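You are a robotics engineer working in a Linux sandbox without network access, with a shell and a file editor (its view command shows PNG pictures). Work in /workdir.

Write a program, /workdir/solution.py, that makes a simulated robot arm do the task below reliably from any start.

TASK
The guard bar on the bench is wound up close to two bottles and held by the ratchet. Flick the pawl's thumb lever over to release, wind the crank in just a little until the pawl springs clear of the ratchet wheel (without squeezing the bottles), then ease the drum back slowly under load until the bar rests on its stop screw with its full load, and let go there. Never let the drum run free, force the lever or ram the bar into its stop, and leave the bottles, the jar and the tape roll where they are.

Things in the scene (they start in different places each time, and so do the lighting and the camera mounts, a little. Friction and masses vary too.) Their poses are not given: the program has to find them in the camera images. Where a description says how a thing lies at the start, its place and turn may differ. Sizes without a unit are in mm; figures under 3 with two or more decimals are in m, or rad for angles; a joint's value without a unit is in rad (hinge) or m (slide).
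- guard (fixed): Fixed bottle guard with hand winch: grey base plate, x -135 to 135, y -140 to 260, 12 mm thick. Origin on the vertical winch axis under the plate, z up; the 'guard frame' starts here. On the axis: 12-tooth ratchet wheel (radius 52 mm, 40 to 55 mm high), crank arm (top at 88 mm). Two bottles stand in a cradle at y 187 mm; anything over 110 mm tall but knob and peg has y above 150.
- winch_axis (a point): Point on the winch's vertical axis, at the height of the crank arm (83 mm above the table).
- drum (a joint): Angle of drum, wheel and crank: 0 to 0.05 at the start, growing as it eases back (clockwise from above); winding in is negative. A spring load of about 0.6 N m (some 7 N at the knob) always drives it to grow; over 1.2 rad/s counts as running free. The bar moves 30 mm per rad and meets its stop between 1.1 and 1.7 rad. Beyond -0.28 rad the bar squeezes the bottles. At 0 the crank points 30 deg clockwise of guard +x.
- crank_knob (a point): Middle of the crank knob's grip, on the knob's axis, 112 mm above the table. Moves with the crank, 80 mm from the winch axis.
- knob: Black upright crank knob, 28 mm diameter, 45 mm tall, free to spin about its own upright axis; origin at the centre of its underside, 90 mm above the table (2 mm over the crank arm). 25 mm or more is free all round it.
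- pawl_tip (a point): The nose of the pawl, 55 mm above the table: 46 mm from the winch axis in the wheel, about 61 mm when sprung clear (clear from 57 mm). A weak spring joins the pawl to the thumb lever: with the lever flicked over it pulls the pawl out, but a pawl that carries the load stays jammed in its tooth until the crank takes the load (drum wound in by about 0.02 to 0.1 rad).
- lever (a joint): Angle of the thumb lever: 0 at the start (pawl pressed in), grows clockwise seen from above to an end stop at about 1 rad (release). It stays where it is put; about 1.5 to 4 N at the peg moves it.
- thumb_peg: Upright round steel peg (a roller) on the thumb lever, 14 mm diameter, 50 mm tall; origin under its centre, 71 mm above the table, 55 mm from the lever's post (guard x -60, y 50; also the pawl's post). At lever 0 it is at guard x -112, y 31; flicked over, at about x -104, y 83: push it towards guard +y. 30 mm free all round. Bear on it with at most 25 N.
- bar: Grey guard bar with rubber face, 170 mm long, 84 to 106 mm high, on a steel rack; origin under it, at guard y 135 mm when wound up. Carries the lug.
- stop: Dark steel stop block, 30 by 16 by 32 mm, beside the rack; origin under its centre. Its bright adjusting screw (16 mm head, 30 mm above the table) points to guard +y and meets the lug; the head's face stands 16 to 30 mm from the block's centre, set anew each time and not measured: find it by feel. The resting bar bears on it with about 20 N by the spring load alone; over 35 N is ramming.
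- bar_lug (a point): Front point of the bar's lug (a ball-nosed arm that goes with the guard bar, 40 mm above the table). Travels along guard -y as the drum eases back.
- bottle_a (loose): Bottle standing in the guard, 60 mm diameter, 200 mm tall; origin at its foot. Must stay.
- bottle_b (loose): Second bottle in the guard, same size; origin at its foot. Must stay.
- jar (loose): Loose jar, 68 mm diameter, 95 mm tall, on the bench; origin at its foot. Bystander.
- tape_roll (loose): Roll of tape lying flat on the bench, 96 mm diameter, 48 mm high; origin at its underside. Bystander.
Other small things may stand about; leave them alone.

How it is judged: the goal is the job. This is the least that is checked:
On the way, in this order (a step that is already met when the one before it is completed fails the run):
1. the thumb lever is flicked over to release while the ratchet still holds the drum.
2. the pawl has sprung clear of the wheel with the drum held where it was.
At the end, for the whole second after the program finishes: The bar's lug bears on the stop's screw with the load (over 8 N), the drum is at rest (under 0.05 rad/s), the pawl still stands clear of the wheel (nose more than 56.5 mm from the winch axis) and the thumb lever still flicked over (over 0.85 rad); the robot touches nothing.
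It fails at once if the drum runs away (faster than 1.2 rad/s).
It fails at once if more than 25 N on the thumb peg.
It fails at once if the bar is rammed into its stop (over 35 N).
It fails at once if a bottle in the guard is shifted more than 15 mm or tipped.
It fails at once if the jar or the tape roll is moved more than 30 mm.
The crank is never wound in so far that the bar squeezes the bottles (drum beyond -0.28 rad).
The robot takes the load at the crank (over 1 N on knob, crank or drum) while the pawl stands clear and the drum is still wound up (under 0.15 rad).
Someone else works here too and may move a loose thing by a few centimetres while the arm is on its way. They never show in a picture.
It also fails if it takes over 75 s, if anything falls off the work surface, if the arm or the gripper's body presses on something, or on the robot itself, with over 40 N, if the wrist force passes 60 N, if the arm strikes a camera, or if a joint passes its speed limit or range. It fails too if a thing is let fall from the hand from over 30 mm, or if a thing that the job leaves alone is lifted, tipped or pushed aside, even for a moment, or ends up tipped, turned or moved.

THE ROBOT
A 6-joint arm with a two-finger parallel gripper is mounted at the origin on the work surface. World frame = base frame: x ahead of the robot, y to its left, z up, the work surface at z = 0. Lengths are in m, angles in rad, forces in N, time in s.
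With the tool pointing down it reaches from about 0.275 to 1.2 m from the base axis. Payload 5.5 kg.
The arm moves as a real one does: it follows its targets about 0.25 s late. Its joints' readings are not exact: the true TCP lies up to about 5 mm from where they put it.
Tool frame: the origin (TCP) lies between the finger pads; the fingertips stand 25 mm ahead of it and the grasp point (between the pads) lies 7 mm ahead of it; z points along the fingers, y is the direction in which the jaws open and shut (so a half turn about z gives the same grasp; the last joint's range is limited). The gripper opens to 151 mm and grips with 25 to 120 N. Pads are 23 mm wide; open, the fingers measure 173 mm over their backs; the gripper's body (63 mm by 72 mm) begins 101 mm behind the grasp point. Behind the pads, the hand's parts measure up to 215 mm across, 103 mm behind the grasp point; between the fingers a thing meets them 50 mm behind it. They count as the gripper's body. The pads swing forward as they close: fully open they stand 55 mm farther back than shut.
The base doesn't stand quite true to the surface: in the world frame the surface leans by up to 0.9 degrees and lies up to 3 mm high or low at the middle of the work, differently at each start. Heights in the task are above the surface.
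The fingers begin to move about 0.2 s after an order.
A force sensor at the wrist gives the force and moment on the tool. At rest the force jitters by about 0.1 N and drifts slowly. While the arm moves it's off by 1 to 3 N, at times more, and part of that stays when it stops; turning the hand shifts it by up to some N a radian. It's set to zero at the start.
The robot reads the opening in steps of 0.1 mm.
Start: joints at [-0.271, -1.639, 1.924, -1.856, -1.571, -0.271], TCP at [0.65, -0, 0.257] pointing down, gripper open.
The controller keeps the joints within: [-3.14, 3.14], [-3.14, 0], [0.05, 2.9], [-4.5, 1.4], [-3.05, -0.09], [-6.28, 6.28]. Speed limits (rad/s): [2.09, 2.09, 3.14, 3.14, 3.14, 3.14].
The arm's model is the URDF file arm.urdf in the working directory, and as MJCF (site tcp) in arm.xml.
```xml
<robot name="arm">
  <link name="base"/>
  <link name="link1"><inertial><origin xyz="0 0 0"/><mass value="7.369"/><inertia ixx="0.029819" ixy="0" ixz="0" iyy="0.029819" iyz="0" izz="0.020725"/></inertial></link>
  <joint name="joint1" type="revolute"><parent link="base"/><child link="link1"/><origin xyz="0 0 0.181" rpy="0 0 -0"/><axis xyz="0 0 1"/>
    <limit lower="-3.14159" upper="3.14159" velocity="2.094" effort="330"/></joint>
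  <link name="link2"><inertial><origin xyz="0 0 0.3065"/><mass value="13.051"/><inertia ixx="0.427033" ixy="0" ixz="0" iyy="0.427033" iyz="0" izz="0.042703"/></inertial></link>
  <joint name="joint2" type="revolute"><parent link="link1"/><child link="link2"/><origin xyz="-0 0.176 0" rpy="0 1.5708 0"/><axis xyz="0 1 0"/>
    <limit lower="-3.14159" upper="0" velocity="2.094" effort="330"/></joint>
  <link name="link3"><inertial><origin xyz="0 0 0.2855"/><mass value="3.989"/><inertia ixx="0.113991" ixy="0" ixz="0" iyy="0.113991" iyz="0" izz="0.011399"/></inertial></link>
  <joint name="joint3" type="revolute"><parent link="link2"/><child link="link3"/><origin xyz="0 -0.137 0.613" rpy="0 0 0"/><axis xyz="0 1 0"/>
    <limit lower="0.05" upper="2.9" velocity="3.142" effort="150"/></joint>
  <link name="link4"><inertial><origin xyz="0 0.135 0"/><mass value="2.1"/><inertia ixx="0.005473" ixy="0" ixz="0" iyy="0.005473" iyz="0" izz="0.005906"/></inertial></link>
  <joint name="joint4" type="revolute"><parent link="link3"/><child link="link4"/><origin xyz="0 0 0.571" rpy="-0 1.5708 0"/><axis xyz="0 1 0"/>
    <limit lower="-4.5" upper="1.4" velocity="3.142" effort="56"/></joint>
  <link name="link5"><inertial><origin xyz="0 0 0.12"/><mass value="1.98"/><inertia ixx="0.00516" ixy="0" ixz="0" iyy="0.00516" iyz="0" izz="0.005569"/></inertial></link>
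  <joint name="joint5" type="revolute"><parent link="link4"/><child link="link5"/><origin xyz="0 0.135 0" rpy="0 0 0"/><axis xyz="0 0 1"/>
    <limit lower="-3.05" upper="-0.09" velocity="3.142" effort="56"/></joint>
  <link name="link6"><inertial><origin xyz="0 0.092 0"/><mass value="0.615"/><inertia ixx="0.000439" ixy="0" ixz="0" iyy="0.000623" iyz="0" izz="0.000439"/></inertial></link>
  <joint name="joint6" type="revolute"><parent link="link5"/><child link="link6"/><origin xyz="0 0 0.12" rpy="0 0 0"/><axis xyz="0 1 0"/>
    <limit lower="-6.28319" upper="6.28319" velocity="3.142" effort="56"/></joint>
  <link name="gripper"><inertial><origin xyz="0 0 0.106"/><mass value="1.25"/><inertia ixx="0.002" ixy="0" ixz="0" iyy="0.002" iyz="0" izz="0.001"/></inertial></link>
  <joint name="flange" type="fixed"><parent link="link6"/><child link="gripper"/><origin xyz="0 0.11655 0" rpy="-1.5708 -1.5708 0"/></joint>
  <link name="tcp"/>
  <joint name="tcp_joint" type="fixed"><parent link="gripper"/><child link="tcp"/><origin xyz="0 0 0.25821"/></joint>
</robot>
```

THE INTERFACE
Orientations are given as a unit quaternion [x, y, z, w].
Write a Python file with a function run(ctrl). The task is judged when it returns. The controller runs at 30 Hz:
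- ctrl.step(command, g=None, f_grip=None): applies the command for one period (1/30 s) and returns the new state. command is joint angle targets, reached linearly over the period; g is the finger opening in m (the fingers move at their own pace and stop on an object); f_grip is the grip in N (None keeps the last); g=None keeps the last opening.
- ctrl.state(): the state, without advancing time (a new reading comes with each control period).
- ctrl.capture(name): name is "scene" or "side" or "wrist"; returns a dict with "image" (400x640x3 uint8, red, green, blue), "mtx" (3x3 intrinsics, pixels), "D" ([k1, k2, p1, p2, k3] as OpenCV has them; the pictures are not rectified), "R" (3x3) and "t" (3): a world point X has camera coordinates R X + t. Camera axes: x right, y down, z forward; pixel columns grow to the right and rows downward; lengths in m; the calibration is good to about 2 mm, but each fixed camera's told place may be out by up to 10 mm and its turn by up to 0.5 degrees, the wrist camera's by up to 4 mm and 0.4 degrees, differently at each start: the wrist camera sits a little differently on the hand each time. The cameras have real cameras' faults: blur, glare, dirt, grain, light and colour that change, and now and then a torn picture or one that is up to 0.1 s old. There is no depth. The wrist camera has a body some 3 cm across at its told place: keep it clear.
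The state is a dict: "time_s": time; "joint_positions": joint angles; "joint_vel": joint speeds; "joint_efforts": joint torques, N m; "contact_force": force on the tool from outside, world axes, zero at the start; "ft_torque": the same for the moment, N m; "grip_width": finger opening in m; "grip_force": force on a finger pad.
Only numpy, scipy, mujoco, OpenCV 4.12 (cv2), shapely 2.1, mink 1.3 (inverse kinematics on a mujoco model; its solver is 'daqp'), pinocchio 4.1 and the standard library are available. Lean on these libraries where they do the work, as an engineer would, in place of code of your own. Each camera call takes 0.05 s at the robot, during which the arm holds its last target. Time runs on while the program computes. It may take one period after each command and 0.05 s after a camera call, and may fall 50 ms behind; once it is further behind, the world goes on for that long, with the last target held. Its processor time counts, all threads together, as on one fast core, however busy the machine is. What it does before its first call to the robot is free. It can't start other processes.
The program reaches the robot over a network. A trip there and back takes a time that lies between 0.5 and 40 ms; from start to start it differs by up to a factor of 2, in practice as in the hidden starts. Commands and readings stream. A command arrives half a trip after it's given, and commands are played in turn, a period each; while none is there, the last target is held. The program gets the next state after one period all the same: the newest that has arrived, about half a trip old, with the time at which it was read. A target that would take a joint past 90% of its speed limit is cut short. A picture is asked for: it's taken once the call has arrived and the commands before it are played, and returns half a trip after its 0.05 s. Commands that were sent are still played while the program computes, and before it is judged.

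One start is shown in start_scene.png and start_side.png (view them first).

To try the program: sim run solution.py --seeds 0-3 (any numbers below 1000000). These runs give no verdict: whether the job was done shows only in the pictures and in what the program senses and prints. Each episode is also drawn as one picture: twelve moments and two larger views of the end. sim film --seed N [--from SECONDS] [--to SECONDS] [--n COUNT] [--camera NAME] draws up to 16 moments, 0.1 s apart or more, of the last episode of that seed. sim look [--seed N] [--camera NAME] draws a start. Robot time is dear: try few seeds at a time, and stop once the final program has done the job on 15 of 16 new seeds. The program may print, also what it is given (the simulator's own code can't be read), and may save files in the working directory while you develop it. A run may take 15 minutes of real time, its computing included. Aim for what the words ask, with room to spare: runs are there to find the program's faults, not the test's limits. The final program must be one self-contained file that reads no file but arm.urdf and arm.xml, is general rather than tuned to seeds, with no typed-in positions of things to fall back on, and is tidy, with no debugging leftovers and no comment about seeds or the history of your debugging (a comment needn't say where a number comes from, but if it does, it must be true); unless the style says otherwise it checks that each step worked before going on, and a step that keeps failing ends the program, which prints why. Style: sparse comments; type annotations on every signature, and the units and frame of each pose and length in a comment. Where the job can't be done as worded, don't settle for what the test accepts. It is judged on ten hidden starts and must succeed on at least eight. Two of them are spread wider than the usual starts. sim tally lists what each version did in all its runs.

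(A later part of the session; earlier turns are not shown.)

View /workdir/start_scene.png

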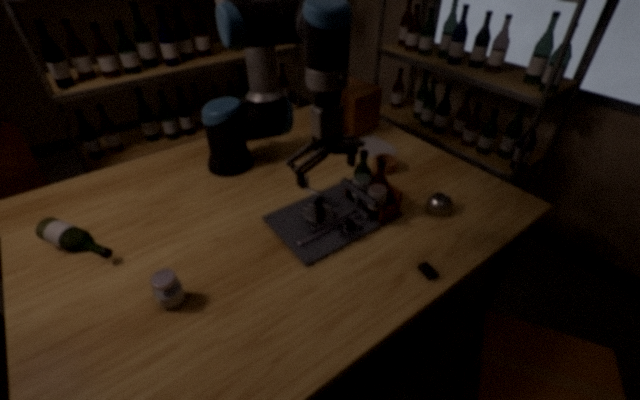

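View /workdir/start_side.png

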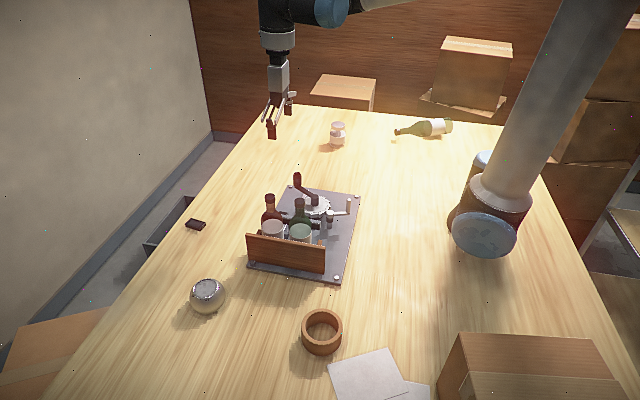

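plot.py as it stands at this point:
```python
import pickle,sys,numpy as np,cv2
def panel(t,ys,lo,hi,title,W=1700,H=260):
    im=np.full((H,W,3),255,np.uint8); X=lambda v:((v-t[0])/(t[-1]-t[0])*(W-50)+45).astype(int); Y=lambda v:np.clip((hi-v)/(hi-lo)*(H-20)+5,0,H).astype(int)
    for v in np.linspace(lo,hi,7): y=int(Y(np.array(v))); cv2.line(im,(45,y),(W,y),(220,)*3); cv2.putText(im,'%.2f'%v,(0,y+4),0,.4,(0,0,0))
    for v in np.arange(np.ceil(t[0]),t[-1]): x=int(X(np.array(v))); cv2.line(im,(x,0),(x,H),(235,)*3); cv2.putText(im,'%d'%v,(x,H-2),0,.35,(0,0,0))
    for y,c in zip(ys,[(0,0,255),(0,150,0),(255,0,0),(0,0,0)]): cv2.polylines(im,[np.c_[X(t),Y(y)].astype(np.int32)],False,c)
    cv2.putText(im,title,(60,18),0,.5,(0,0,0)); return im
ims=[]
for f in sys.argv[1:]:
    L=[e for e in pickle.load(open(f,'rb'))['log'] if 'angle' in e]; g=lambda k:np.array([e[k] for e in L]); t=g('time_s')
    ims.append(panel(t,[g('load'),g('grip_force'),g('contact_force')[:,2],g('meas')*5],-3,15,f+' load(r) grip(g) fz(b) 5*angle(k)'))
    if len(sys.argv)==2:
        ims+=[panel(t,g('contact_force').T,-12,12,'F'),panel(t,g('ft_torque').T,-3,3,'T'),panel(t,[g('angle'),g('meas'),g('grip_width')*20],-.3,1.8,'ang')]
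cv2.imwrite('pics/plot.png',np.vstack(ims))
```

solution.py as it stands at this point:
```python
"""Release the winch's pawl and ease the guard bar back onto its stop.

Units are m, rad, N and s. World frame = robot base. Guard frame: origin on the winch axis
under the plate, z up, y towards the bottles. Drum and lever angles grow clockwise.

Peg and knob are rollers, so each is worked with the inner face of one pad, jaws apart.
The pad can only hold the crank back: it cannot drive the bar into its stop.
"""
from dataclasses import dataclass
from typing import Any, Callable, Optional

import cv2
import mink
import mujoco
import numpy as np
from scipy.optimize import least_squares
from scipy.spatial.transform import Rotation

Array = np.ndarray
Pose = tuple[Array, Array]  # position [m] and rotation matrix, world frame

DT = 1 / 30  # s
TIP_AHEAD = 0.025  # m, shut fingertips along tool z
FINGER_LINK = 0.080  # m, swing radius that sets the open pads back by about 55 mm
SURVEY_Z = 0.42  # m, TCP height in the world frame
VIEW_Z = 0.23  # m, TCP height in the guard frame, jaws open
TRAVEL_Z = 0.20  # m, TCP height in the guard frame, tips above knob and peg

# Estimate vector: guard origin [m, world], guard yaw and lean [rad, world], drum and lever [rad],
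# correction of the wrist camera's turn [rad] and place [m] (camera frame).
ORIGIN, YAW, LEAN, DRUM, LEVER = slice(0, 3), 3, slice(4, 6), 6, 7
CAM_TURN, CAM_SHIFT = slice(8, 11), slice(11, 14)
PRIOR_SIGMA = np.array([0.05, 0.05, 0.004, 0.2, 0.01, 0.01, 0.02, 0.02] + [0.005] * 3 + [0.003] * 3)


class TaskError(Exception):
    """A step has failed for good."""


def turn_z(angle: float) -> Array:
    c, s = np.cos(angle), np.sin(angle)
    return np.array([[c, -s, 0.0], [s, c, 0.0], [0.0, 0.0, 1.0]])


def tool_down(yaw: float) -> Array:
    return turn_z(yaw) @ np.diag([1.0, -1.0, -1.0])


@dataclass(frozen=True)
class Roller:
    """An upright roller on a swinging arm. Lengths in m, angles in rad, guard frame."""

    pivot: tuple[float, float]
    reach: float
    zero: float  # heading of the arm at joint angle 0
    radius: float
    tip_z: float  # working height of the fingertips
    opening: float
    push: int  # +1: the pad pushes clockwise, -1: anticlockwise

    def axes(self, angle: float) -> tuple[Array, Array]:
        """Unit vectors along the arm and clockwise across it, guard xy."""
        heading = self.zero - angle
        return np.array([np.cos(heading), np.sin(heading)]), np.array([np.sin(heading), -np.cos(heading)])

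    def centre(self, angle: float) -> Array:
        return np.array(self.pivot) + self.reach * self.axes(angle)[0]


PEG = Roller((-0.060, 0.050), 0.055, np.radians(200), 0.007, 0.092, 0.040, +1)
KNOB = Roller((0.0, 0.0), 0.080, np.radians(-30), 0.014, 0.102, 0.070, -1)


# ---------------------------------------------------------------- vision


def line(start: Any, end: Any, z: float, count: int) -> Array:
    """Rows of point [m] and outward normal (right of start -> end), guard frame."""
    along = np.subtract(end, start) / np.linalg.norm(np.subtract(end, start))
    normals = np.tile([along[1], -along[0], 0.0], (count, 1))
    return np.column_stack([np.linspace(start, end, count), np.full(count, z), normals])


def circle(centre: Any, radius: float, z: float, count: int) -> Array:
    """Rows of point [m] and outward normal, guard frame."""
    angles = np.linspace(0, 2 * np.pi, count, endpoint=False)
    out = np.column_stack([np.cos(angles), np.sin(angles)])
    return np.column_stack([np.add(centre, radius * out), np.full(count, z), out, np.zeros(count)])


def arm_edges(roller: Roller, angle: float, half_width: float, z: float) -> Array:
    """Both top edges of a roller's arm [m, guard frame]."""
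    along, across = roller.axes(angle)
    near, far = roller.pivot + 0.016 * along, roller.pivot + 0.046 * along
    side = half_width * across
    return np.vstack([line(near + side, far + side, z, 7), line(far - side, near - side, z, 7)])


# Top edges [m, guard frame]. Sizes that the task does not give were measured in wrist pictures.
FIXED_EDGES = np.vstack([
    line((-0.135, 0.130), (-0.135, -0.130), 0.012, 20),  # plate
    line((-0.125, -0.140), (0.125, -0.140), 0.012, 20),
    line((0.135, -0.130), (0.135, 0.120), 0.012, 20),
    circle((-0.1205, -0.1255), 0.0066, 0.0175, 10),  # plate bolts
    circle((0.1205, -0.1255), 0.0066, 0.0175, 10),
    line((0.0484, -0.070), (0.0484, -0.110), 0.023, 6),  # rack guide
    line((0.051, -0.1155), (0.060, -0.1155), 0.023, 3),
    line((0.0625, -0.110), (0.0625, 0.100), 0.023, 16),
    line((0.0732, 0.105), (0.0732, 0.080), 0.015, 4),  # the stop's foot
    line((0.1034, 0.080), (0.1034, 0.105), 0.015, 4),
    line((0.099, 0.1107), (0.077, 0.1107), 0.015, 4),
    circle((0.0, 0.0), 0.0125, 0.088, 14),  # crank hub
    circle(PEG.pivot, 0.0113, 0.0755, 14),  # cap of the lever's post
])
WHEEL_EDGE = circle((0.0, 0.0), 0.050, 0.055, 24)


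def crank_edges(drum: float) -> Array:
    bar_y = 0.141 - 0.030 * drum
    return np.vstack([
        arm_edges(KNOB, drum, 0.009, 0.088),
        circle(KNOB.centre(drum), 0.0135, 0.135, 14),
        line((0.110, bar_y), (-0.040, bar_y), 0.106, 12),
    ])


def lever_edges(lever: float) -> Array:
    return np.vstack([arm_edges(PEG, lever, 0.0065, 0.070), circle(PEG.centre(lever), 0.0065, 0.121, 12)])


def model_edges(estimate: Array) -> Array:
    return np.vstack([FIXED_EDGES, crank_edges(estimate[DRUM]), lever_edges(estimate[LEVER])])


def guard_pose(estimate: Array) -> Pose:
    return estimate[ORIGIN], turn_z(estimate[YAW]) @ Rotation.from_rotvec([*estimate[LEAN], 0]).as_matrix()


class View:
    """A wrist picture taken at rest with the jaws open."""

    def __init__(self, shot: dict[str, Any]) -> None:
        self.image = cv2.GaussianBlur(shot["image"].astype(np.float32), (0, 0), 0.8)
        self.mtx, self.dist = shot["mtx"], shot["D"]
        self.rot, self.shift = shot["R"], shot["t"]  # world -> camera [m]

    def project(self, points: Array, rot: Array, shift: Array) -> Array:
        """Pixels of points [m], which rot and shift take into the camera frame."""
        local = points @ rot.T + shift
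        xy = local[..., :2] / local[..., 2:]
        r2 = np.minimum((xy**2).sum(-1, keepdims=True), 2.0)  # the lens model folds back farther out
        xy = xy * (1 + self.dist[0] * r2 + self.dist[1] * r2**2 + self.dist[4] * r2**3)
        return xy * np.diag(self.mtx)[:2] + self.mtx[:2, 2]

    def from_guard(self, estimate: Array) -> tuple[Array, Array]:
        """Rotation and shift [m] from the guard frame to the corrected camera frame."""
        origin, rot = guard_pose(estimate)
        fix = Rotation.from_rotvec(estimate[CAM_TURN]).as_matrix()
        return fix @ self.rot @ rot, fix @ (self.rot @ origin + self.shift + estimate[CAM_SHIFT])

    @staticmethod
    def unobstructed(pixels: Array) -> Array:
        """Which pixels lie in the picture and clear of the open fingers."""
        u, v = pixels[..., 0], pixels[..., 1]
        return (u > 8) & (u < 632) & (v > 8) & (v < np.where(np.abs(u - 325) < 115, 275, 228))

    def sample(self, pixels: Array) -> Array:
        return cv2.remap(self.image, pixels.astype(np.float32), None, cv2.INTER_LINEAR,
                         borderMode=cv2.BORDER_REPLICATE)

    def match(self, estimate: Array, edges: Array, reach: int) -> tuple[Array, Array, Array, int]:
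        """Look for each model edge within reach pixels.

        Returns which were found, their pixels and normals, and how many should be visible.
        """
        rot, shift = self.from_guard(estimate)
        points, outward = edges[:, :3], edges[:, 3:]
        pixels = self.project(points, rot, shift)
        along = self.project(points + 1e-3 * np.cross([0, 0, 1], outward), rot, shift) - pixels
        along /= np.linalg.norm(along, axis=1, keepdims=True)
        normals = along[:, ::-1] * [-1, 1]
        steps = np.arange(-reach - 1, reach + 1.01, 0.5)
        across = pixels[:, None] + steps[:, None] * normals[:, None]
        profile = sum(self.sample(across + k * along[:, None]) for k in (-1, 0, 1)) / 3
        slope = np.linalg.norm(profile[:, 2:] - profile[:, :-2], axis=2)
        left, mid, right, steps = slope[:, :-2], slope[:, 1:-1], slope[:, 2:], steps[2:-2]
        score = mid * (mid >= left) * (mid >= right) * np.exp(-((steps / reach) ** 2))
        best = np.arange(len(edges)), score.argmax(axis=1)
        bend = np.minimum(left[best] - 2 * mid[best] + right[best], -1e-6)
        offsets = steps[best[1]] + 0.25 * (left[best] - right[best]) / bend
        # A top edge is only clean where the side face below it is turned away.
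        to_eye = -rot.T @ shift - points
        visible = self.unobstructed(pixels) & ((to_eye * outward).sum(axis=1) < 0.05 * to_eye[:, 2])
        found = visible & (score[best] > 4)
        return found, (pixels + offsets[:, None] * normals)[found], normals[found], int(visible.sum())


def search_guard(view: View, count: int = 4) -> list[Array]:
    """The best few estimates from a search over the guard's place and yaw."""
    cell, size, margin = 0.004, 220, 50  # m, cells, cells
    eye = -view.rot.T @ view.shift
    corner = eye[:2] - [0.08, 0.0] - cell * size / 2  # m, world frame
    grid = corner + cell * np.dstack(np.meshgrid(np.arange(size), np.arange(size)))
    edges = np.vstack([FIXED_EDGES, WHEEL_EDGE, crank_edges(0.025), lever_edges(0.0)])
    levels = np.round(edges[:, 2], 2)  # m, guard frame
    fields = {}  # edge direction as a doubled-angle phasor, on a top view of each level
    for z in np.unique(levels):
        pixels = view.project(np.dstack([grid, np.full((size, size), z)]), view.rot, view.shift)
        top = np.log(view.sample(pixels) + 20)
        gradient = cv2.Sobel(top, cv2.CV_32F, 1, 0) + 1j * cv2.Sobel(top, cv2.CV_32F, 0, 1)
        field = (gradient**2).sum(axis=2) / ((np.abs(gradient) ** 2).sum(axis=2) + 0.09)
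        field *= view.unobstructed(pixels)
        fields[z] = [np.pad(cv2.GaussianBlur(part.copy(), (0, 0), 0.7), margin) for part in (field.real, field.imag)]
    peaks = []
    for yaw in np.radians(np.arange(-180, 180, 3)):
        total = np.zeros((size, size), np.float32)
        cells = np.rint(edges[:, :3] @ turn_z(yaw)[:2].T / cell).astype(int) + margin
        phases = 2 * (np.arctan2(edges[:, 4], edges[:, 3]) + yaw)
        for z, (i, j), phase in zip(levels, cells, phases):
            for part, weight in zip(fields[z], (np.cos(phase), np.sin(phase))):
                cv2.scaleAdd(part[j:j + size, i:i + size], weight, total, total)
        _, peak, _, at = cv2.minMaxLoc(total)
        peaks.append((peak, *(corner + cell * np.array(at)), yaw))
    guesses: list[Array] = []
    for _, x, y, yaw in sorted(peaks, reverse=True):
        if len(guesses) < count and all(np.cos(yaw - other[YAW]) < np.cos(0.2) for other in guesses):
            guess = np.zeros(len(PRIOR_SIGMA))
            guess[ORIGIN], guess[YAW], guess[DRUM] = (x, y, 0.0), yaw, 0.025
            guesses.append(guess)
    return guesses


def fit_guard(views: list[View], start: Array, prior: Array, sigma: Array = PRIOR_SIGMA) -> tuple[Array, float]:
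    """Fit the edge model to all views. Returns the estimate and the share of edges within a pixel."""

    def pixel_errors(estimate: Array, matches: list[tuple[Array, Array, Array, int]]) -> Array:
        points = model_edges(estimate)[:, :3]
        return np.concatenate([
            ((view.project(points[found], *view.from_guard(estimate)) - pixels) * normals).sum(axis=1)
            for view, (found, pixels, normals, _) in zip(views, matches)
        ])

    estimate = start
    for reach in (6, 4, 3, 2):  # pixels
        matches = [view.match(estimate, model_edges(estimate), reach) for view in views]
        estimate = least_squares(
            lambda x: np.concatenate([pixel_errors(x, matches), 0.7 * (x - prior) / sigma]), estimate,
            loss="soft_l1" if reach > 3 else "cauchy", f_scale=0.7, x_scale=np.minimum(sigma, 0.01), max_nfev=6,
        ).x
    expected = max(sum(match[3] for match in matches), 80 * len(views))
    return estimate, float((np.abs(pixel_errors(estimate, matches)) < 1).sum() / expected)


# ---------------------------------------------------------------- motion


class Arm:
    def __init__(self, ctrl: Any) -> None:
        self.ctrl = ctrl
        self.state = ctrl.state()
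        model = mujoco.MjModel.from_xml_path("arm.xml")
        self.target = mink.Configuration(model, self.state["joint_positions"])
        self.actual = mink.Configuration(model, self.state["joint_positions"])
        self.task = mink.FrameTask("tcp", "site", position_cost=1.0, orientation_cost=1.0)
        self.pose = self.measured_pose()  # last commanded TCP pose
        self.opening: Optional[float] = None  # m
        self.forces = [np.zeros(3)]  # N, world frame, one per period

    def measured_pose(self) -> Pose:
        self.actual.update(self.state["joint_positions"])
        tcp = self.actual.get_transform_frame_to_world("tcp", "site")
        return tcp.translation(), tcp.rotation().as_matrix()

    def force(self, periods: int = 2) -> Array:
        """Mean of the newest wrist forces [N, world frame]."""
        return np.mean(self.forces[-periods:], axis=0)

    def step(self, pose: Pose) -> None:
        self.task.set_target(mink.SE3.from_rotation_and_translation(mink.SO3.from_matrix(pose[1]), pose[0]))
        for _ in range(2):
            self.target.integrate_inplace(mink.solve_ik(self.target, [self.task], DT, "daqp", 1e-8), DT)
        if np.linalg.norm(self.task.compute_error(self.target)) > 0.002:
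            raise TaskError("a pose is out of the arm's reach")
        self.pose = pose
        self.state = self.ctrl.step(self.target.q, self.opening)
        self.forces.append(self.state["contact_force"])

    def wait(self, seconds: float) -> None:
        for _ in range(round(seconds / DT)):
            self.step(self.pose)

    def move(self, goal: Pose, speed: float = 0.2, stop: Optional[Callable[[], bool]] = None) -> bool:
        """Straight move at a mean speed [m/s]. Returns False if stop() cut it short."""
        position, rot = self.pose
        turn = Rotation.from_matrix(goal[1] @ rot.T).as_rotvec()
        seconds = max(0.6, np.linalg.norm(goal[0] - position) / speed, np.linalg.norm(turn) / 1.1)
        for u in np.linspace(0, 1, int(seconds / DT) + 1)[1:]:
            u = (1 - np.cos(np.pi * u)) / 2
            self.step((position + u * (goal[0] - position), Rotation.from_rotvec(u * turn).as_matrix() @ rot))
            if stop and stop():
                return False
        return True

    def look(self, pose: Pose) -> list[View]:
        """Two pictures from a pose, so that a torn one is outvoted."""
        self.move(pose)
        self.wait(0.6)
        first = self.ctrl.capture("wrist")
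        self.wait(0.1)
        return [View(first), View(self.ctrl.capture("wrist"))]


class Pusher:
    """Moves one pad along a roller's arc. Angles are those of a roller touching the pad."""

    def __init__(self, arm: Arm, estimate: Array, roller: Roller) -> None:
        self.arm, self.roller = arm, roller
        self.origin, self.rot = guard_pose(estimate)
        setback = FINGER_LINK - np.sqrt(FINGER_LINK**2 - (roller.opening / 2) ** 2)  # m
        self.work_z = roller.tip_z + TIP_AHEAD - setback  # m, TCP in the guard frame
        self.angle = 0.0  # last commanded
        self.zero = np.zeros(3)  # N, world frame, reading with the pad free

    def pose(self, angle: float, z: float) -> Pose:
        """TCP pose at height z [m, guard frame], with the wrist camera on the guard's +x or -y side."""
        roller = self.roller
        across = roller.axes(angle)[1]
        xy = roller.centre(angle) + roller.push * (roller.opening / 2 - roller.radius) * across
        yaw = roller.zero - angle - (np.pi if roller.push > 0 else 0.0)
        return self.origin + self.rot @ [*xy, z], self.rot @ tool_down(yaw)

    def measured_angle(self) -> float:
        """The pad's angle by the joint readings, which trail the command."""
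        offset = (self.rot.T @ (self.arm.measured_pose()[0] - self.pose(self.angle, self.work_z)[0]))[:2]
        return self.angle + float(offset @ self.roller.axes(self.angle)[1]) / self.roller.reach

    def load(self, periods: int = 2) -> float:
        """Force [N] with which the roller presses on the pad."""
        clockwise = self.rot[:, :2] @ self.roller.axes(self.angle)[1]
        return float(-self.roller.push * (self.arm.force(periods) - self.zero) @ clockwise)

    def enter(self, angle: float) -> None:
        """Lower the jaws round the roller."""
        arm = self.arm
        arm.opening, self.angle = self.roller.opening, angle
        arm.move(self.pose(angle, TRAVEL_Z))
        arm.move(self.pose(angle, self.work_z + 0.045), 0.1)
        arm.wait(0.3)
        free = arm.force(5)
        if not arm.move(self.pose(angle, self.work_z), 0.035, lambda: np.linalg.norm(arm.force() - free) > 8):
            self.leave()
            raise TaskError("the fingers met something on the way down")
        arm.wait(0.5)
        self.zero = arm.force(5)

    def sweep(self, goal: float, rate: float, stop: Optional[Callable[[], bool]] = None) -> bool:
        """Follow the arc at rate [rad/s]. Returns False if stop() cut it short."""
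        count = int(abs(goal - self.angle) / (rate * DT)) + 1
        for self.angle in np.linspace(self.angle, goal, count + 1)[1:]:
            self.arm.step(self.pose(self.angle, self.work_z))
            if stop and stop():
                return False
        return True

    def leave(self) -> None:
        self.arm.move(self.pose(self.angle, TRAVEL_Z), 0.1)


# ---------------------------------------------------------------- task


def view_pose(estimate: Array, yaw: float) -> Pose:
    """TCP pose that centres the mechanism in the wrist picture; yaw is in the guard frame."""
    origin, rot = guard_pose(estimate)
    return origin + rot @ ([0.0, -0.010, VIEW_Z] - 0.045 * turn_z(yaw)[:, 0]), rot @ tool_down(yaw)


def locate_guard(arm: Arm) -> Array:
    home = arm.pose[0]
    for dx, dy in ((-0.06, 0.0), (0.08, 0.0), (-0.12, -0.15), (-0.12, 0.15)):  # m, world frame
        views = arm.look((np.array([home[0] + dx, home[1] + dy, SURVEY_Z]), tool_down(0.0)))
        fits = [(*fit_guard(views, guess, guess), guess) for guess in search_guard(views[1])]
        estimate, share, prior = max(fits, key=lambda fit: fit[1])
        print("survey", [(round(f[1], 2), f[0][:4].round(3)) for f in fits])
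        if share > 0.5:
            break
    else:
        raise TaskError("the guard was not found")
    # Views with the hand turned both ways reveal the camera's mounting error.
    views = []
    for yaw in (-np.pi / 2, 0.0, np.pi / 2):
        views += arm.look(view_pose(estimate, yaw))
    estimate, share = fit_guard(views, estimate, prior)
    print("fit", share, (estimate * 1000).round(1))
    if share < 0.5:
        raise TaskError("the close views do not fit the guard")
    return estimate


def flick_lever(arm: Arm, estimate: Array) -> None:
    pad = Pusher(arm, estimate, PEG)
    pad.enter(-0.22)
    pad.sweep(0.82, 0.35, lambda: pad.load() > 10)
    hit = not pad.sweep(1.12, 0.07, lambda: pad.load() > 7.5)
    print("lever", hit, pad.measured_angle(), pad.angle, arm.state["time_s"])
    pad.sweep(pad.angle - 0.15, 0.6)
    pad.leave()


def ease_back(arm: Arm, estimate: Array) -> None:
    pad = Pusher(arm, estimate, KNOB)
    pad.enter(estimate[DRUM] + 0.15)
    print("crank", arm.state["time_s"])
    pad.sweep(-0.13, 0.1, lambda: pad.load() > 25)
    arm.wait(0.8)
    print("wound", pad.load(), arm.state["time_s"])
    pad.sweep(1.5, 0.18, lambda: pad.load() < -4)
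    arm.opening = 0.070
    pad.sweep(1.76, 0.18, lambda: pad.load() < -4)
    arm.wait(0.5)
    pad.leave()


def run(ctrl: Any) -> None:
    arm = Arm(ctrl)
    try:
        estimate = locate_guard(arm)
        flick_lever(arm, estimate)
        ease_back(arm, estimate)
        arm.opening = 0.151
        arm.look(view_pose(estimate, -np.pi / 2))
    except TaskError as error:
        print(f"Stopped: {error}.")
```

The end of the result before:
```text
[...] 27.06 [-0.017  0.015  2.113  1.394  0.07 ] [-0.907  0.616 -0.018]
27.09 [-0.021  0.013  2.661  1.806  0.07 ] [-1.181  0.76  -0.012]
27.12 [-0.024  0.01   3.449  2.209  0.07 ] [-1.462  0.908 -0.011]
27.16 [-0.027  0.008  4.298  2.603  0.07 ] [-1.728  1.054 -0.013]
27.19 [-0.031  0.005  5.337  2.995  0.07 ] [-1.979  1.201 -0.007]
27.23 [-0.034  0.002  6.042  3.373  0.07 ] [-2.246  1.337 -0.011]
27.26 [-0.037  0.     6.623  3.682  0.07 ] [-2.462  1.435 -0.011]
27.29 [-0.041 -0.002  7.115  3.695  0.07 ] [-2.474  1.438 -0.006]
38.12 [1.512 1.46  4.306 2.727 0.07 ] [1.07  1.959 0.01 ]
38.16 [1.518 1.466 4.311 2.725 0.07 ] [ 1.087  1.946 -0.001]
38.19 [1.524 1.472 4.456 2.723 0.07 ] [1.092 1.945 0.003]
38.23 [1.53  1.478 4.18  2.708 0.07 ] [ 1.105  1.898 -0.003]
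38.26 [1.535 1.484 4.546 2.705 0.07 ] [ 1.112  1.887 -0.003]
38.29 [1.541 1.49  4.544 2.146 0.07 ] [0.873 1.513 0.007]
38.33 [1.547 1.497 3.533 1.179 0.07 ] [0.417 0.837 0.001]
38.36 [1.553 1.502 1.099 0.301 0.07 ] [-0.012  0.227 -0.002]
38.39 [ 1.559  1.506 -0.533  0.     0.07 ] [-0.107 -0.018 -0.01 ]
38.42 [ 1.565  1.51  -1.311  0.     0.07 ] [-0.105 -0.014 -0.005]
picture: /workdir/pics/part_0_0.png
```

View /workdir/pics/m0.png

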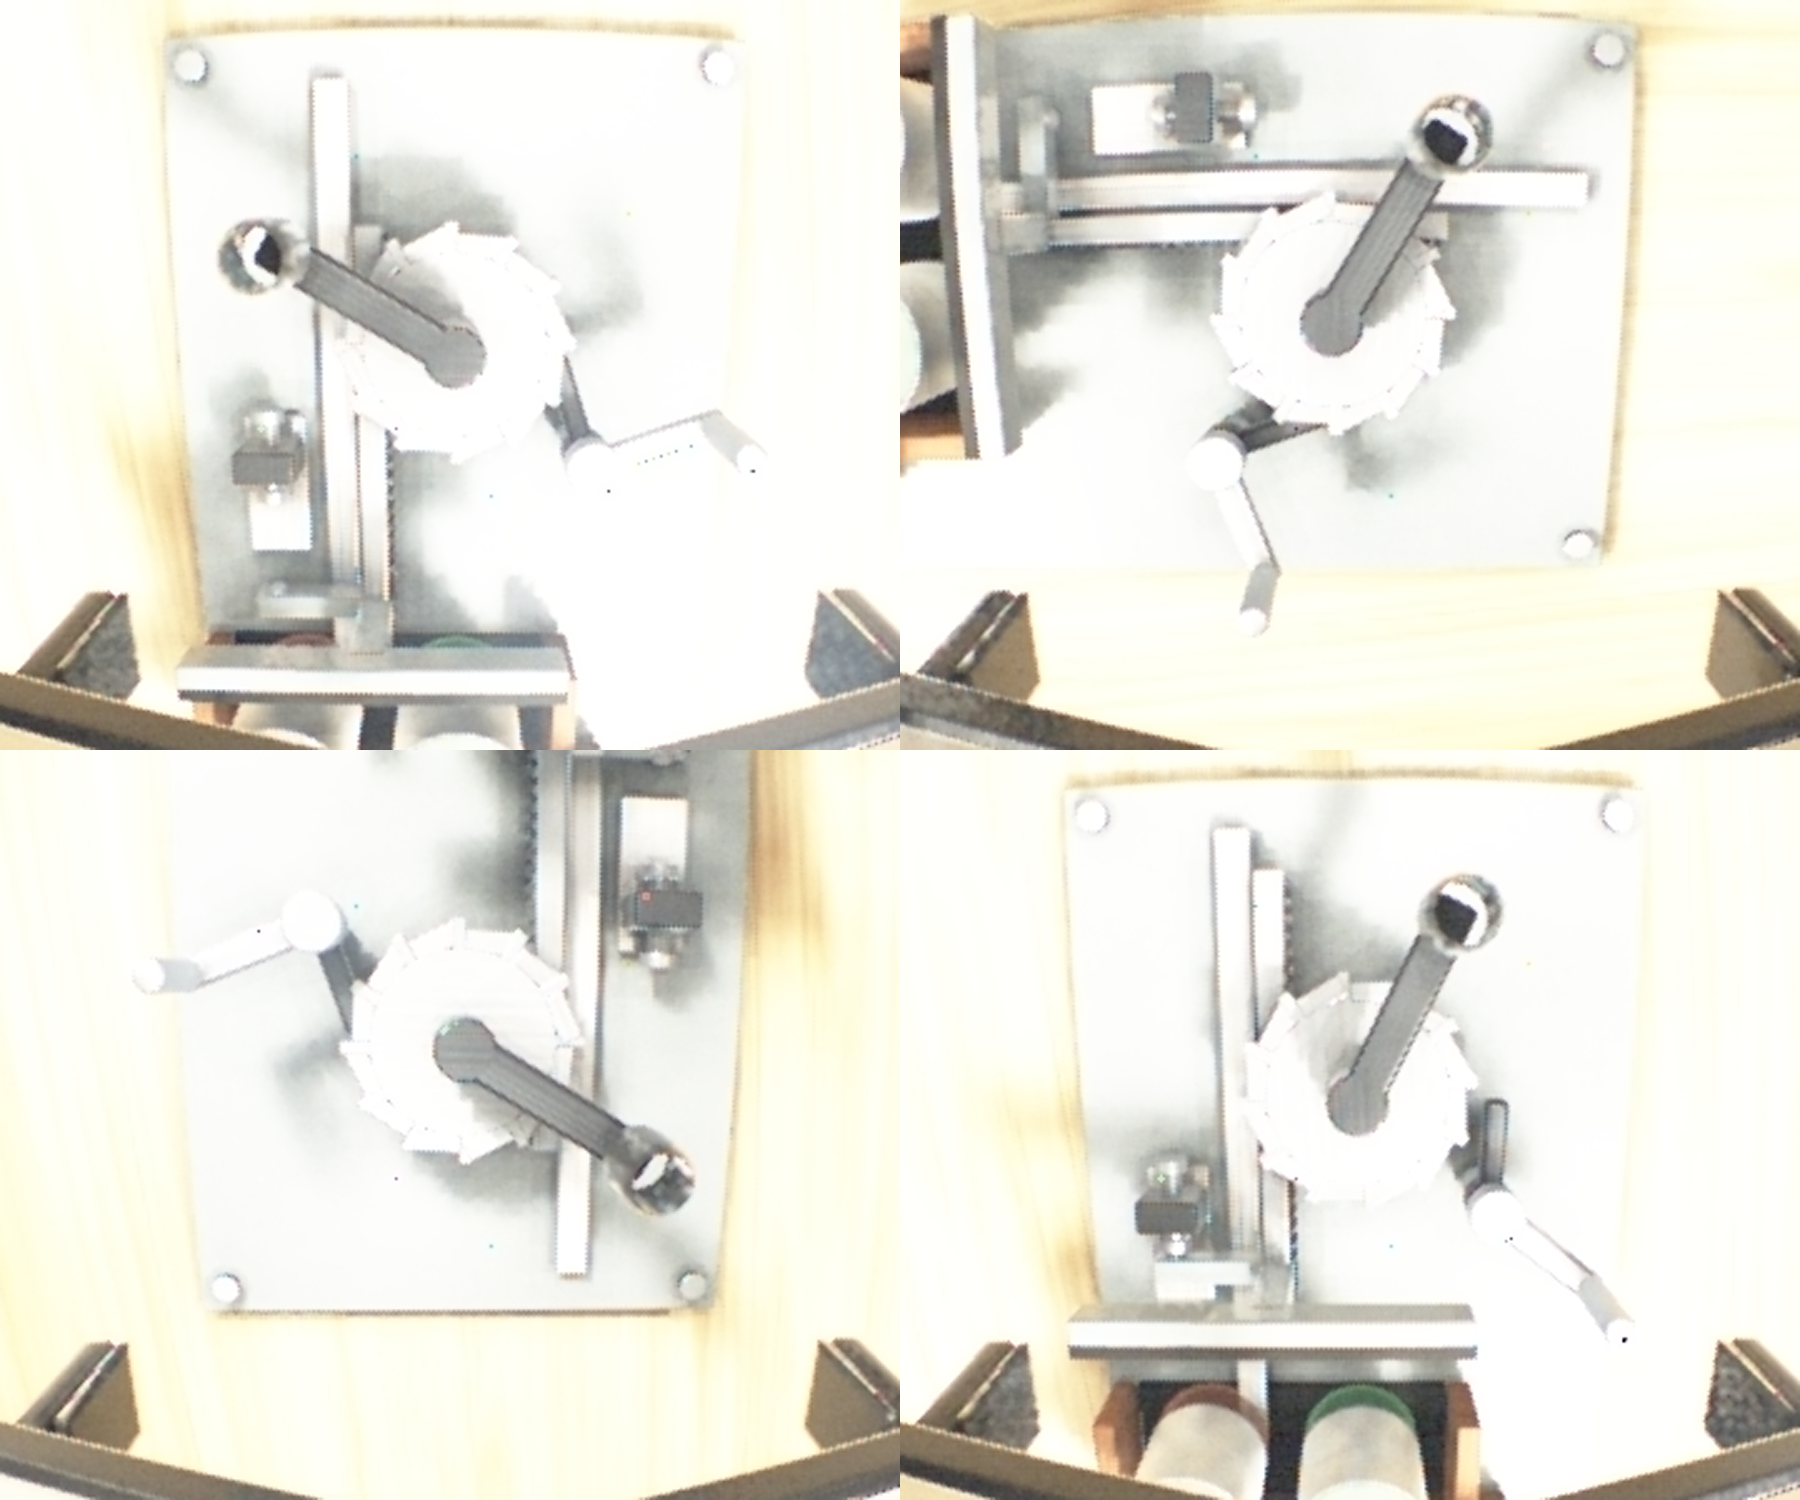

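```bash
cd /workdir; python - <<'E'
s=open('solution.py').read()
a=s.index('    def load(self'); b=s.index('    def enter(self')
s=s[:a]+'''    def load(self) -> float:
        """Force [N] on the working pad. The gripper's reading is the mean of both pads."""
        return 2 * self.arm.state["grip_force"]

'''+s[b:]
a=s.index('    def enter(self'); b=s.index('# ---------------------------------------------------------------- task')
s=s[:a]+'''    def enter(self, angle: float) -> None:
        """Lower the jaws round the roller."""
        arm = self.arm
        arm.opening, self.angle = self.roller.opening, angle
        arm.move(self.pose(angle, TRAVEL_Z))
        arm.move(self.pose(angle, self.work_z + 0.045), 0.1)
        arm.wait(0.3)
        free = arm.force(5)
        if not arm.move(self.pose(angle, self.work_z), 0.035, lambda: np.linalg.norm(arm.force() - free) > 8):
            self.leave()
            raise StepFailed("the fingers met something on the way down")
        arm.wait(0.3)

    def sweep(self, goal: float, rate: float, stop: Optional[Callable[[], bool]] = None) -> bool:
        """Follow the arc at rate [rad/s]. Returns False if stop() cut it short."""
        count = int(abs(goal - self.angle) / (rate * DT)) + 1
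        for angle in np.linspace(self.angle, goal, count + 1)[1:]:
            self.angle = angle
            self.arm.step(self.pose(angle, self.work_z))
            if stop and stop():
                return False
        return True

    def leave(self) -> None:
        self.arm.move(self.pose(self.angle, TRAVEL_Z), 0.1)


# ---------------------------------------------------------------- task


def look_at_guard(arm: Arm, estimate: Array, yaw: float) -> list[View]:
    """Close pictures of the mechanism, with the hand at yaw [rad, guard frame]."""
    origin, rot = guard_pose(estimate)
    position = [0.0, -0.010, VIEW_Z] - 0.045 * turn_z(yaw)[:, 0]  # m, guard frame
    return arm.look((origin + rot @ position, rot @ tool_down(yaw)))


def locate_guard(arm: Arm, home: Array) -> Array:
    """Survey from above home [m, world frame], then fit the guard from close by."""
    for dx, dy in SURVEY_OFFSETS:
        views = arm.look((np.array([home[0] + dx, home[1] + dy, SURVEY_Z]), tool_down(0.0)))
        fits = [(*fit_guard(views, guess, guess), guess) for guess in search_guard(views)]
        estimate, share, prior = max(fits, key=lambda fit: fit[1])
        if share < MIN_SHARE:
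            continue
        # Views with the hand turned both ways reveal the camera's mounting error.
        views = [view for yaw in (-np.pi / 2, 0.0, np.pi / 2) for view in look_at_guard(arm, estimate, yaw)]
        estimate, share = fit_guard(views, estimate, prior)
        if share >= MIN_SHARE:
            print(f"Guard at {estimate[ORIGIN].round(3)} m, yaw {estimate[YAW]:.2f} rad; {share:.0%} of edges fit.")
            return estimate
    raise TaskError("the guard was not found in the pictures")


def flick_lever(arm: Arm, estimate: Array, lever: float) -> None:
    """Push the peg from lever [rad] until the end stop is felt."""
    pad = Pusher(arm, estimate, PEG)
    pad.enter(lever - 0.22)
    at_stop = False
    if pad.sweep(0.88, 0.3, lambda: pad.load() > 8):
        arm.wait(0.3)
        limit = max(pad.load(), 3.0) + 2.5  # N
        at_stop = not pad.sweep(1.2, 0.06, lambda: pad.load() > limit)
    reached = pad.measured_angle()
    pad.sweep(reached - 0.12, 0.8)
    arm.wait(0.2)
    pad.leave()
    if not at_stop or reached < 0.92:
        raise StepFailed(f"the lever's end stop was not felt (pad at {reached:.2f} rad)")
    print(f"Lever on its end stop at {reached:.2f} rad.")


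def ease_until_unloaded(pad: Pusher) -> float:
    """Let the drum follow the pad. Returns the angle [rad] at which something else took the load."""
    last_loaded = pad.measured_angle()

    def parted() -> bool:
        nonlocal last_loaded
        angle = pad.measured_angle()
        if pad.load() > TOUCH:
            last_loaded = angle
        return angle > last_loaded + 0.08

    if pad.sweep(STOP_RANGE[0], 0.18, parted) and pad.sweep(STOP_RANGE[1] + 0.15, 0.12, parted):
        raise TaskError("the bar did not reach its stop, so the crank is still held")
    return last_loaded


def lower_bar(arm: Arm, estimate: Array) -> float:
    """Free the pawl and ease the bar onto its stop. Returns the drum's angle there [rad]."""
    pad = Pusher(arm, estimate, KNOB)
    pad.enter(estimate[DRUM] + 0.15)
    if pad.sweep(estimate[DRUM] - 0.12, 0.1, lambda: pad.load() > TOUCH):
        pad.sweep(estimate[DRUM] + 0.15, 0.15)
        pad.leave()
        raise StepFailed("the pad did not meet the knob")
    held = pad.measured_angle()
    print(f"Knob met at {held:.3f} rad, seen at {estimate[DRUM]:.3f} rad.")
    for depth in WIND_IN:
        pad.sweep(max(held - depth, WIND_LIMIT), 0.1, lambda: pad.load() > 16)
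        arm.wait(0.7)
        print(f"Wound in to {pad.measured_angle():.2f} rad, holding {pad.load():.1f} N.")
        held = ease_until_unloaded(pad)
        if held > STOP_RANGE[0]:
            print(f"The stop took the load at {held:.2f} rad.")
            arm.wait(0.4)
            pad.leave()
            return held
        print(f"The pawl still holds the drum at {held:.2f} rad.")
    pad.leave()
    raise TaskError("the pawl does not spring clear")


def read_mechanism(arm: Arm, estimate: Array) -> tuple[float, float]:
    """Drum and lever angles [rad] as the camera sees them."""
    views = look_at_guard(arm, estimate, -np.pi / 2)
    return (best_angle(views, estimate, crank_edges, np.arange(-0.1, 1.9, 0.02)),
            best_angle(views, estimate, lever_edges, np.arange(-0.1, 1.2, 0.02)))


def run(ctrl: Any) -> None:
    arm = Arm(ctrl)
    home = arm.pose[0]
    try:
        estimate = locate_guard(arm, home)
        try:
            flick_lever(arm, estimate, 0.0)
        except StepFailed as error:
            print(f"Trying again: {error}.")
            estimate = locate_guard(arm, home)
            flick_lever(arm, estimate, read_mechanism(arm, estimate)[1])
        try:
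            felt = lower_bar(arm, estimate)
        except StepFailed as error:
            print(f"Trying again: {error}.")
            estimate = locate_guard(arm, home)
            felt = lower_bar(arm, estimate)
        drum, lever = read_mechanism(arm, estimate)
        if abs(drum - felt) > 0.1 or lever < 0.85:
            raise TaskError(f"the last pictures disagree: drum {drum:.2f} rad, lever {lever:.2f} rad")
        print(f"Done. The camera sees the drum at {drum:.2f} rad and the lever at {lever:.2f} rad.")
    except TaskError as error:
        print(f"Stopped: {error}.")
'''
s=s.replace('''        self.zero = np.zeros(3)  # N, world frame, reading with the pad free
''','').replace("self.angle = 0.0  # last commanded","self.angle = 0.0  # rad, last commanded")
s=s.replace('''    """A step has failed for good."""
''','''    """The job cannot go on."""


class StepFailed(TaskError):
    """A step failed with the hand clear and the ratchet holding, so it may be tried again."""
''')
s=s.replace('''tips above knob and peg
''','''tips above knob and peg
SURVEY_OFFSETS = ((-0.06, 0.0), (0.08, 0.0), (-0.12, -0.15), (-0.12, 0.15))  # m, world xy from the start pose
FULL_OPENING = 0.151  # m
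MIN_SHARE = 0.55  # of the model's edges that must be found
TOUCH = 1.0  # N on a pad
WIND_IN = (0.16, 0.22, 0.22)  # rad past first touch, per try; the arm's give takes up about 0.02
WIND_LIMIT = -0.21  # rad, well short of the bottles
STOP_RANGE = (1.0, 1.8)  # rad, drum angles at which the stop may be met, with a margin
''')
s=s.replace('''        self.move(pose)
        self.wait(0.6)''','''        self.opening = FULL_OPENING
        self.move(pose)
        self.wait(0.6)''')
s=s.replace("start: Array, prior: Array, sigma: Array = PRIOR_SIGMA)","start: Array, prior: Array)")
s=s.replace('''0.7 * (x - prior) / sigma]), estimate,
            loss="soft_l1" if reach > 3 else "cauchy", f_scale=0.7, x_scale=np.minimum(sigma, 0.01), max_nfev=6,''','''0.7 * (x - prior) / PRIOR_SIGMA]), estimate,
            loss="soft_l1" if reach > 3 else "cauchy", f_scale=0.7, x_scale=np.minimum(PRIOR_SIGMA, 0.01), max_nfev=6,''')
a=s.index('def search_guard'); b=s.index('    peaks = []')
s=s[:a]+'''def search_guard(views: list[View], count: int = 3) -> list[Array]:
    """The best few estimates from a search over the guard's place and yaw."""
    cell, size, margin = 0.004, 220, 50  # m, cells, cells
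    eye = -views[0].rot.T @ views[0].shift  # m, world frame
    corner = eye[:2] - [0.08, 0.0] - cell * size / 2  # m, world frame
    grid = corner + cell * np.dstack(np.meshgrid(np.arange(size), np.arange(size)))
    edges = np.vstack([FIXED_EDGES, WHEEL_EDGE, crank_edges(START_DRUM), lever_edges(0.0)])
    levels = np.round(edges[:, 2], 2)  # m, guard frame
    fields = {}
    for z in np.unique(levels):
        field = sum(view.edge_field(np.dstack([grid, np.full((size, size), z)])) for view in views)
        fields[z] = [np.pad(cv2.GaussianBlur(part.copy(), (0, 0), 0.7), margin) for part in (field.real, field.imag)]
'''+s[b:]
s=s.replace("yaw, 0.025\n","yaw, START_DRUM\n").replace("WIND_IN = ","START_DRUM = 0.025  # rad, middle of the stated range\nWIND_IN = ")
s=s.replace('''    def match(self''','''    def edge_field(self, grid: Array) -> Array:
        """Edge direction as a doubled-angle phasor over a level grid of points [m, world frame]."""
        pixels = self.project(grid, self.rot, self.shift)
        top = np.log(self.sample(pixels) + 20)
        gradient = cv2.Sobel(top, cv2.CV_32F, 1, 0) + 1j * cv2.Sobel(top, cv2.CV_32F, 0, 1)
        return (gradient**2).sum(axis=2) / ((np.abs(gradient) ** 2).sum(axis=2) + 0.09) * self.unobstructed(pixels)

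    def match(self''')
s=s.replace('''

# ---------------------------------------------------------------- motion''','''

def best_angle(views: list[View], estimate: Array, edges_at: Callable[[float], Array], angles: Array) -> float:
    """The joint angle [rad] at which a moving part's edges agree best with the pictures."""

    def support(view: View, edges: Array) -> float:
        found, pixels, _, _ = view.match(estimate, edges, 3)
        misses = pixels - view.project(edges[found, :3], *view.from_guard(estimate))
        return float(np.exp(-0.5 * (misses**2).sum(axis=1)).sum())

    return float(max(angles, key=lambda angle: sum(support(view, edges_at(angle)) for view in views)))


# ---------------------------------------------------------------- motion''')
open('solution.py','w').write(s)
E
sed -i 's/p.load(1)/p.load()/' devtail.py
python - <<'E'
import pickle
from solution import *
d=pickle.load(open('data/r46359.pkl','rb')); V=[View(s) for s in d['shots']]; e=d['est'][0]
print([g[:4] for g in search_guard(V[:2])])
for v in (V[2:4],V[8:]): print(best_angle(v,e,crank_edges,np.arange(-.1,1.9,.02)),best_angle(v,e,lever_edges,np.arange(-.1,1.2,.02)))
E
cat solution.py devtail.py > dev.py; sim run dev.py --seeds 1-4; python plot.py $(ls -t data/r*.pkl|head -4)
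```

View /workdir/pics/plot.png

```text
[array([ 0.55676557, -0.08431792,  0.        , -0.05235988]), array([ 0.55276557, -0.08431792,  0.        ,  1.46607657]), array([ 0.55676557, -0.08431792,  0.        , -1.67551608])]
0.7400000000000002 1.3877787807814457e-17
1.4800000000000002 0.9800000000000003
seed 1: ran (44.9 s, 1.26 s of it while the program computed)
  peaks (forces smoothed over 0.04 s; joint_speed as a share of its limit): {'wrist_N': 9.56, 'joint_speed': 0.56}
  printed:
    Guard at [ 0.566 -0.011 -0.   ] m, yaw -0.00 rad; 90% of edges fit.
    Lever on its end stop at 1.05 rad.
    Knob met at 0.020 rad, seen at 0.021 rad.
    Wound in to -0.13 rad, holding 8.4 N.
    The stop took the load at 1.55 rad.
    Done. The camera sees the drum at 1.52 rad and the lever at 1.02 rad.
    data/r62272.pkl
seed 2: ran (44.63 s, 1.26 s of it while the program computed)
  peaks (forces smoothed over 0.04 s; joint_speed as a share of its limit): {'wrist_N': 9.8, 'joint_speed': 0.61}
  printed:
    Guard at [ 0.546 -0.018 -0.001] m, yaw -0.56 rad; 86% of edges fit.
    Lever on its end stop at 1.04 rad.
    Knob met at 0.016 rad, seen at 0.026 rad.
    Wound in to -0.14 rad, holding 8.9 N.
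    The stop took the load at 1.46 rad.
    Done. The camera sees the drum at 1.44 rad and the lever at 0.98 rad.
    data/r98062.pkl
seed 3: ran (42.39 s, 1.19 s of it while the program computed)
  peaks (forces smoothed over 0.04 s; joint_speed as a share of its limit): {'wrist_N': 10.81, 'joint_speed': 0.57}
  printed:
    Guard at [ 0.534 -0.019  0.002] m, yaw -0.18 rad; 68% of edges fit.
    Lever on its end stop at 1.03 rad.
    Knob met at 0.037 rad, seen at 0.019 rad.
    Wound in to -0.12 rad, holding 8.5 N.
    The stop took the load at 1.32 rad.
    Done. The camera sees the drum at 1.32 rad and the lever at 1.00 rad.
    data/r18140.pkl
seed 4: ran (45.37 s, 1.22 s of it while the program computed)
  peaks (forces smoothed over 0.04 s; joint_speed as a share of its limit): {'wrist_N': 11.15, 'joint_speed': 0.56}
  printed:
    Guard at [ 0.54 -0.03 -0.  ] m, yaw -0.20 rad; 90% of edges fit.
    Lever on its end stop at 1.06 rad.
    Knob met at 0.019 rad, seen at 0.016 rad.
    Wound in to -0.13 rad, holding 8.4 N.
    The stop took the load at 1.56 rad.
    Done. The camera sees the drum at 1.54 rad and the lever at 1.02 rad.
    data/r81226.pkl
seed 1 drawn, picture: /workdir/pics/film_12_1.png
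seed 2 drawn, picture: /workdir/pics/film_12_2.png
seed 3 drawn, picture: /workdir/pics/film_12_3.png
seed 4 drawn, picture: /workdir/pics/film_12_4.png
4 run
```

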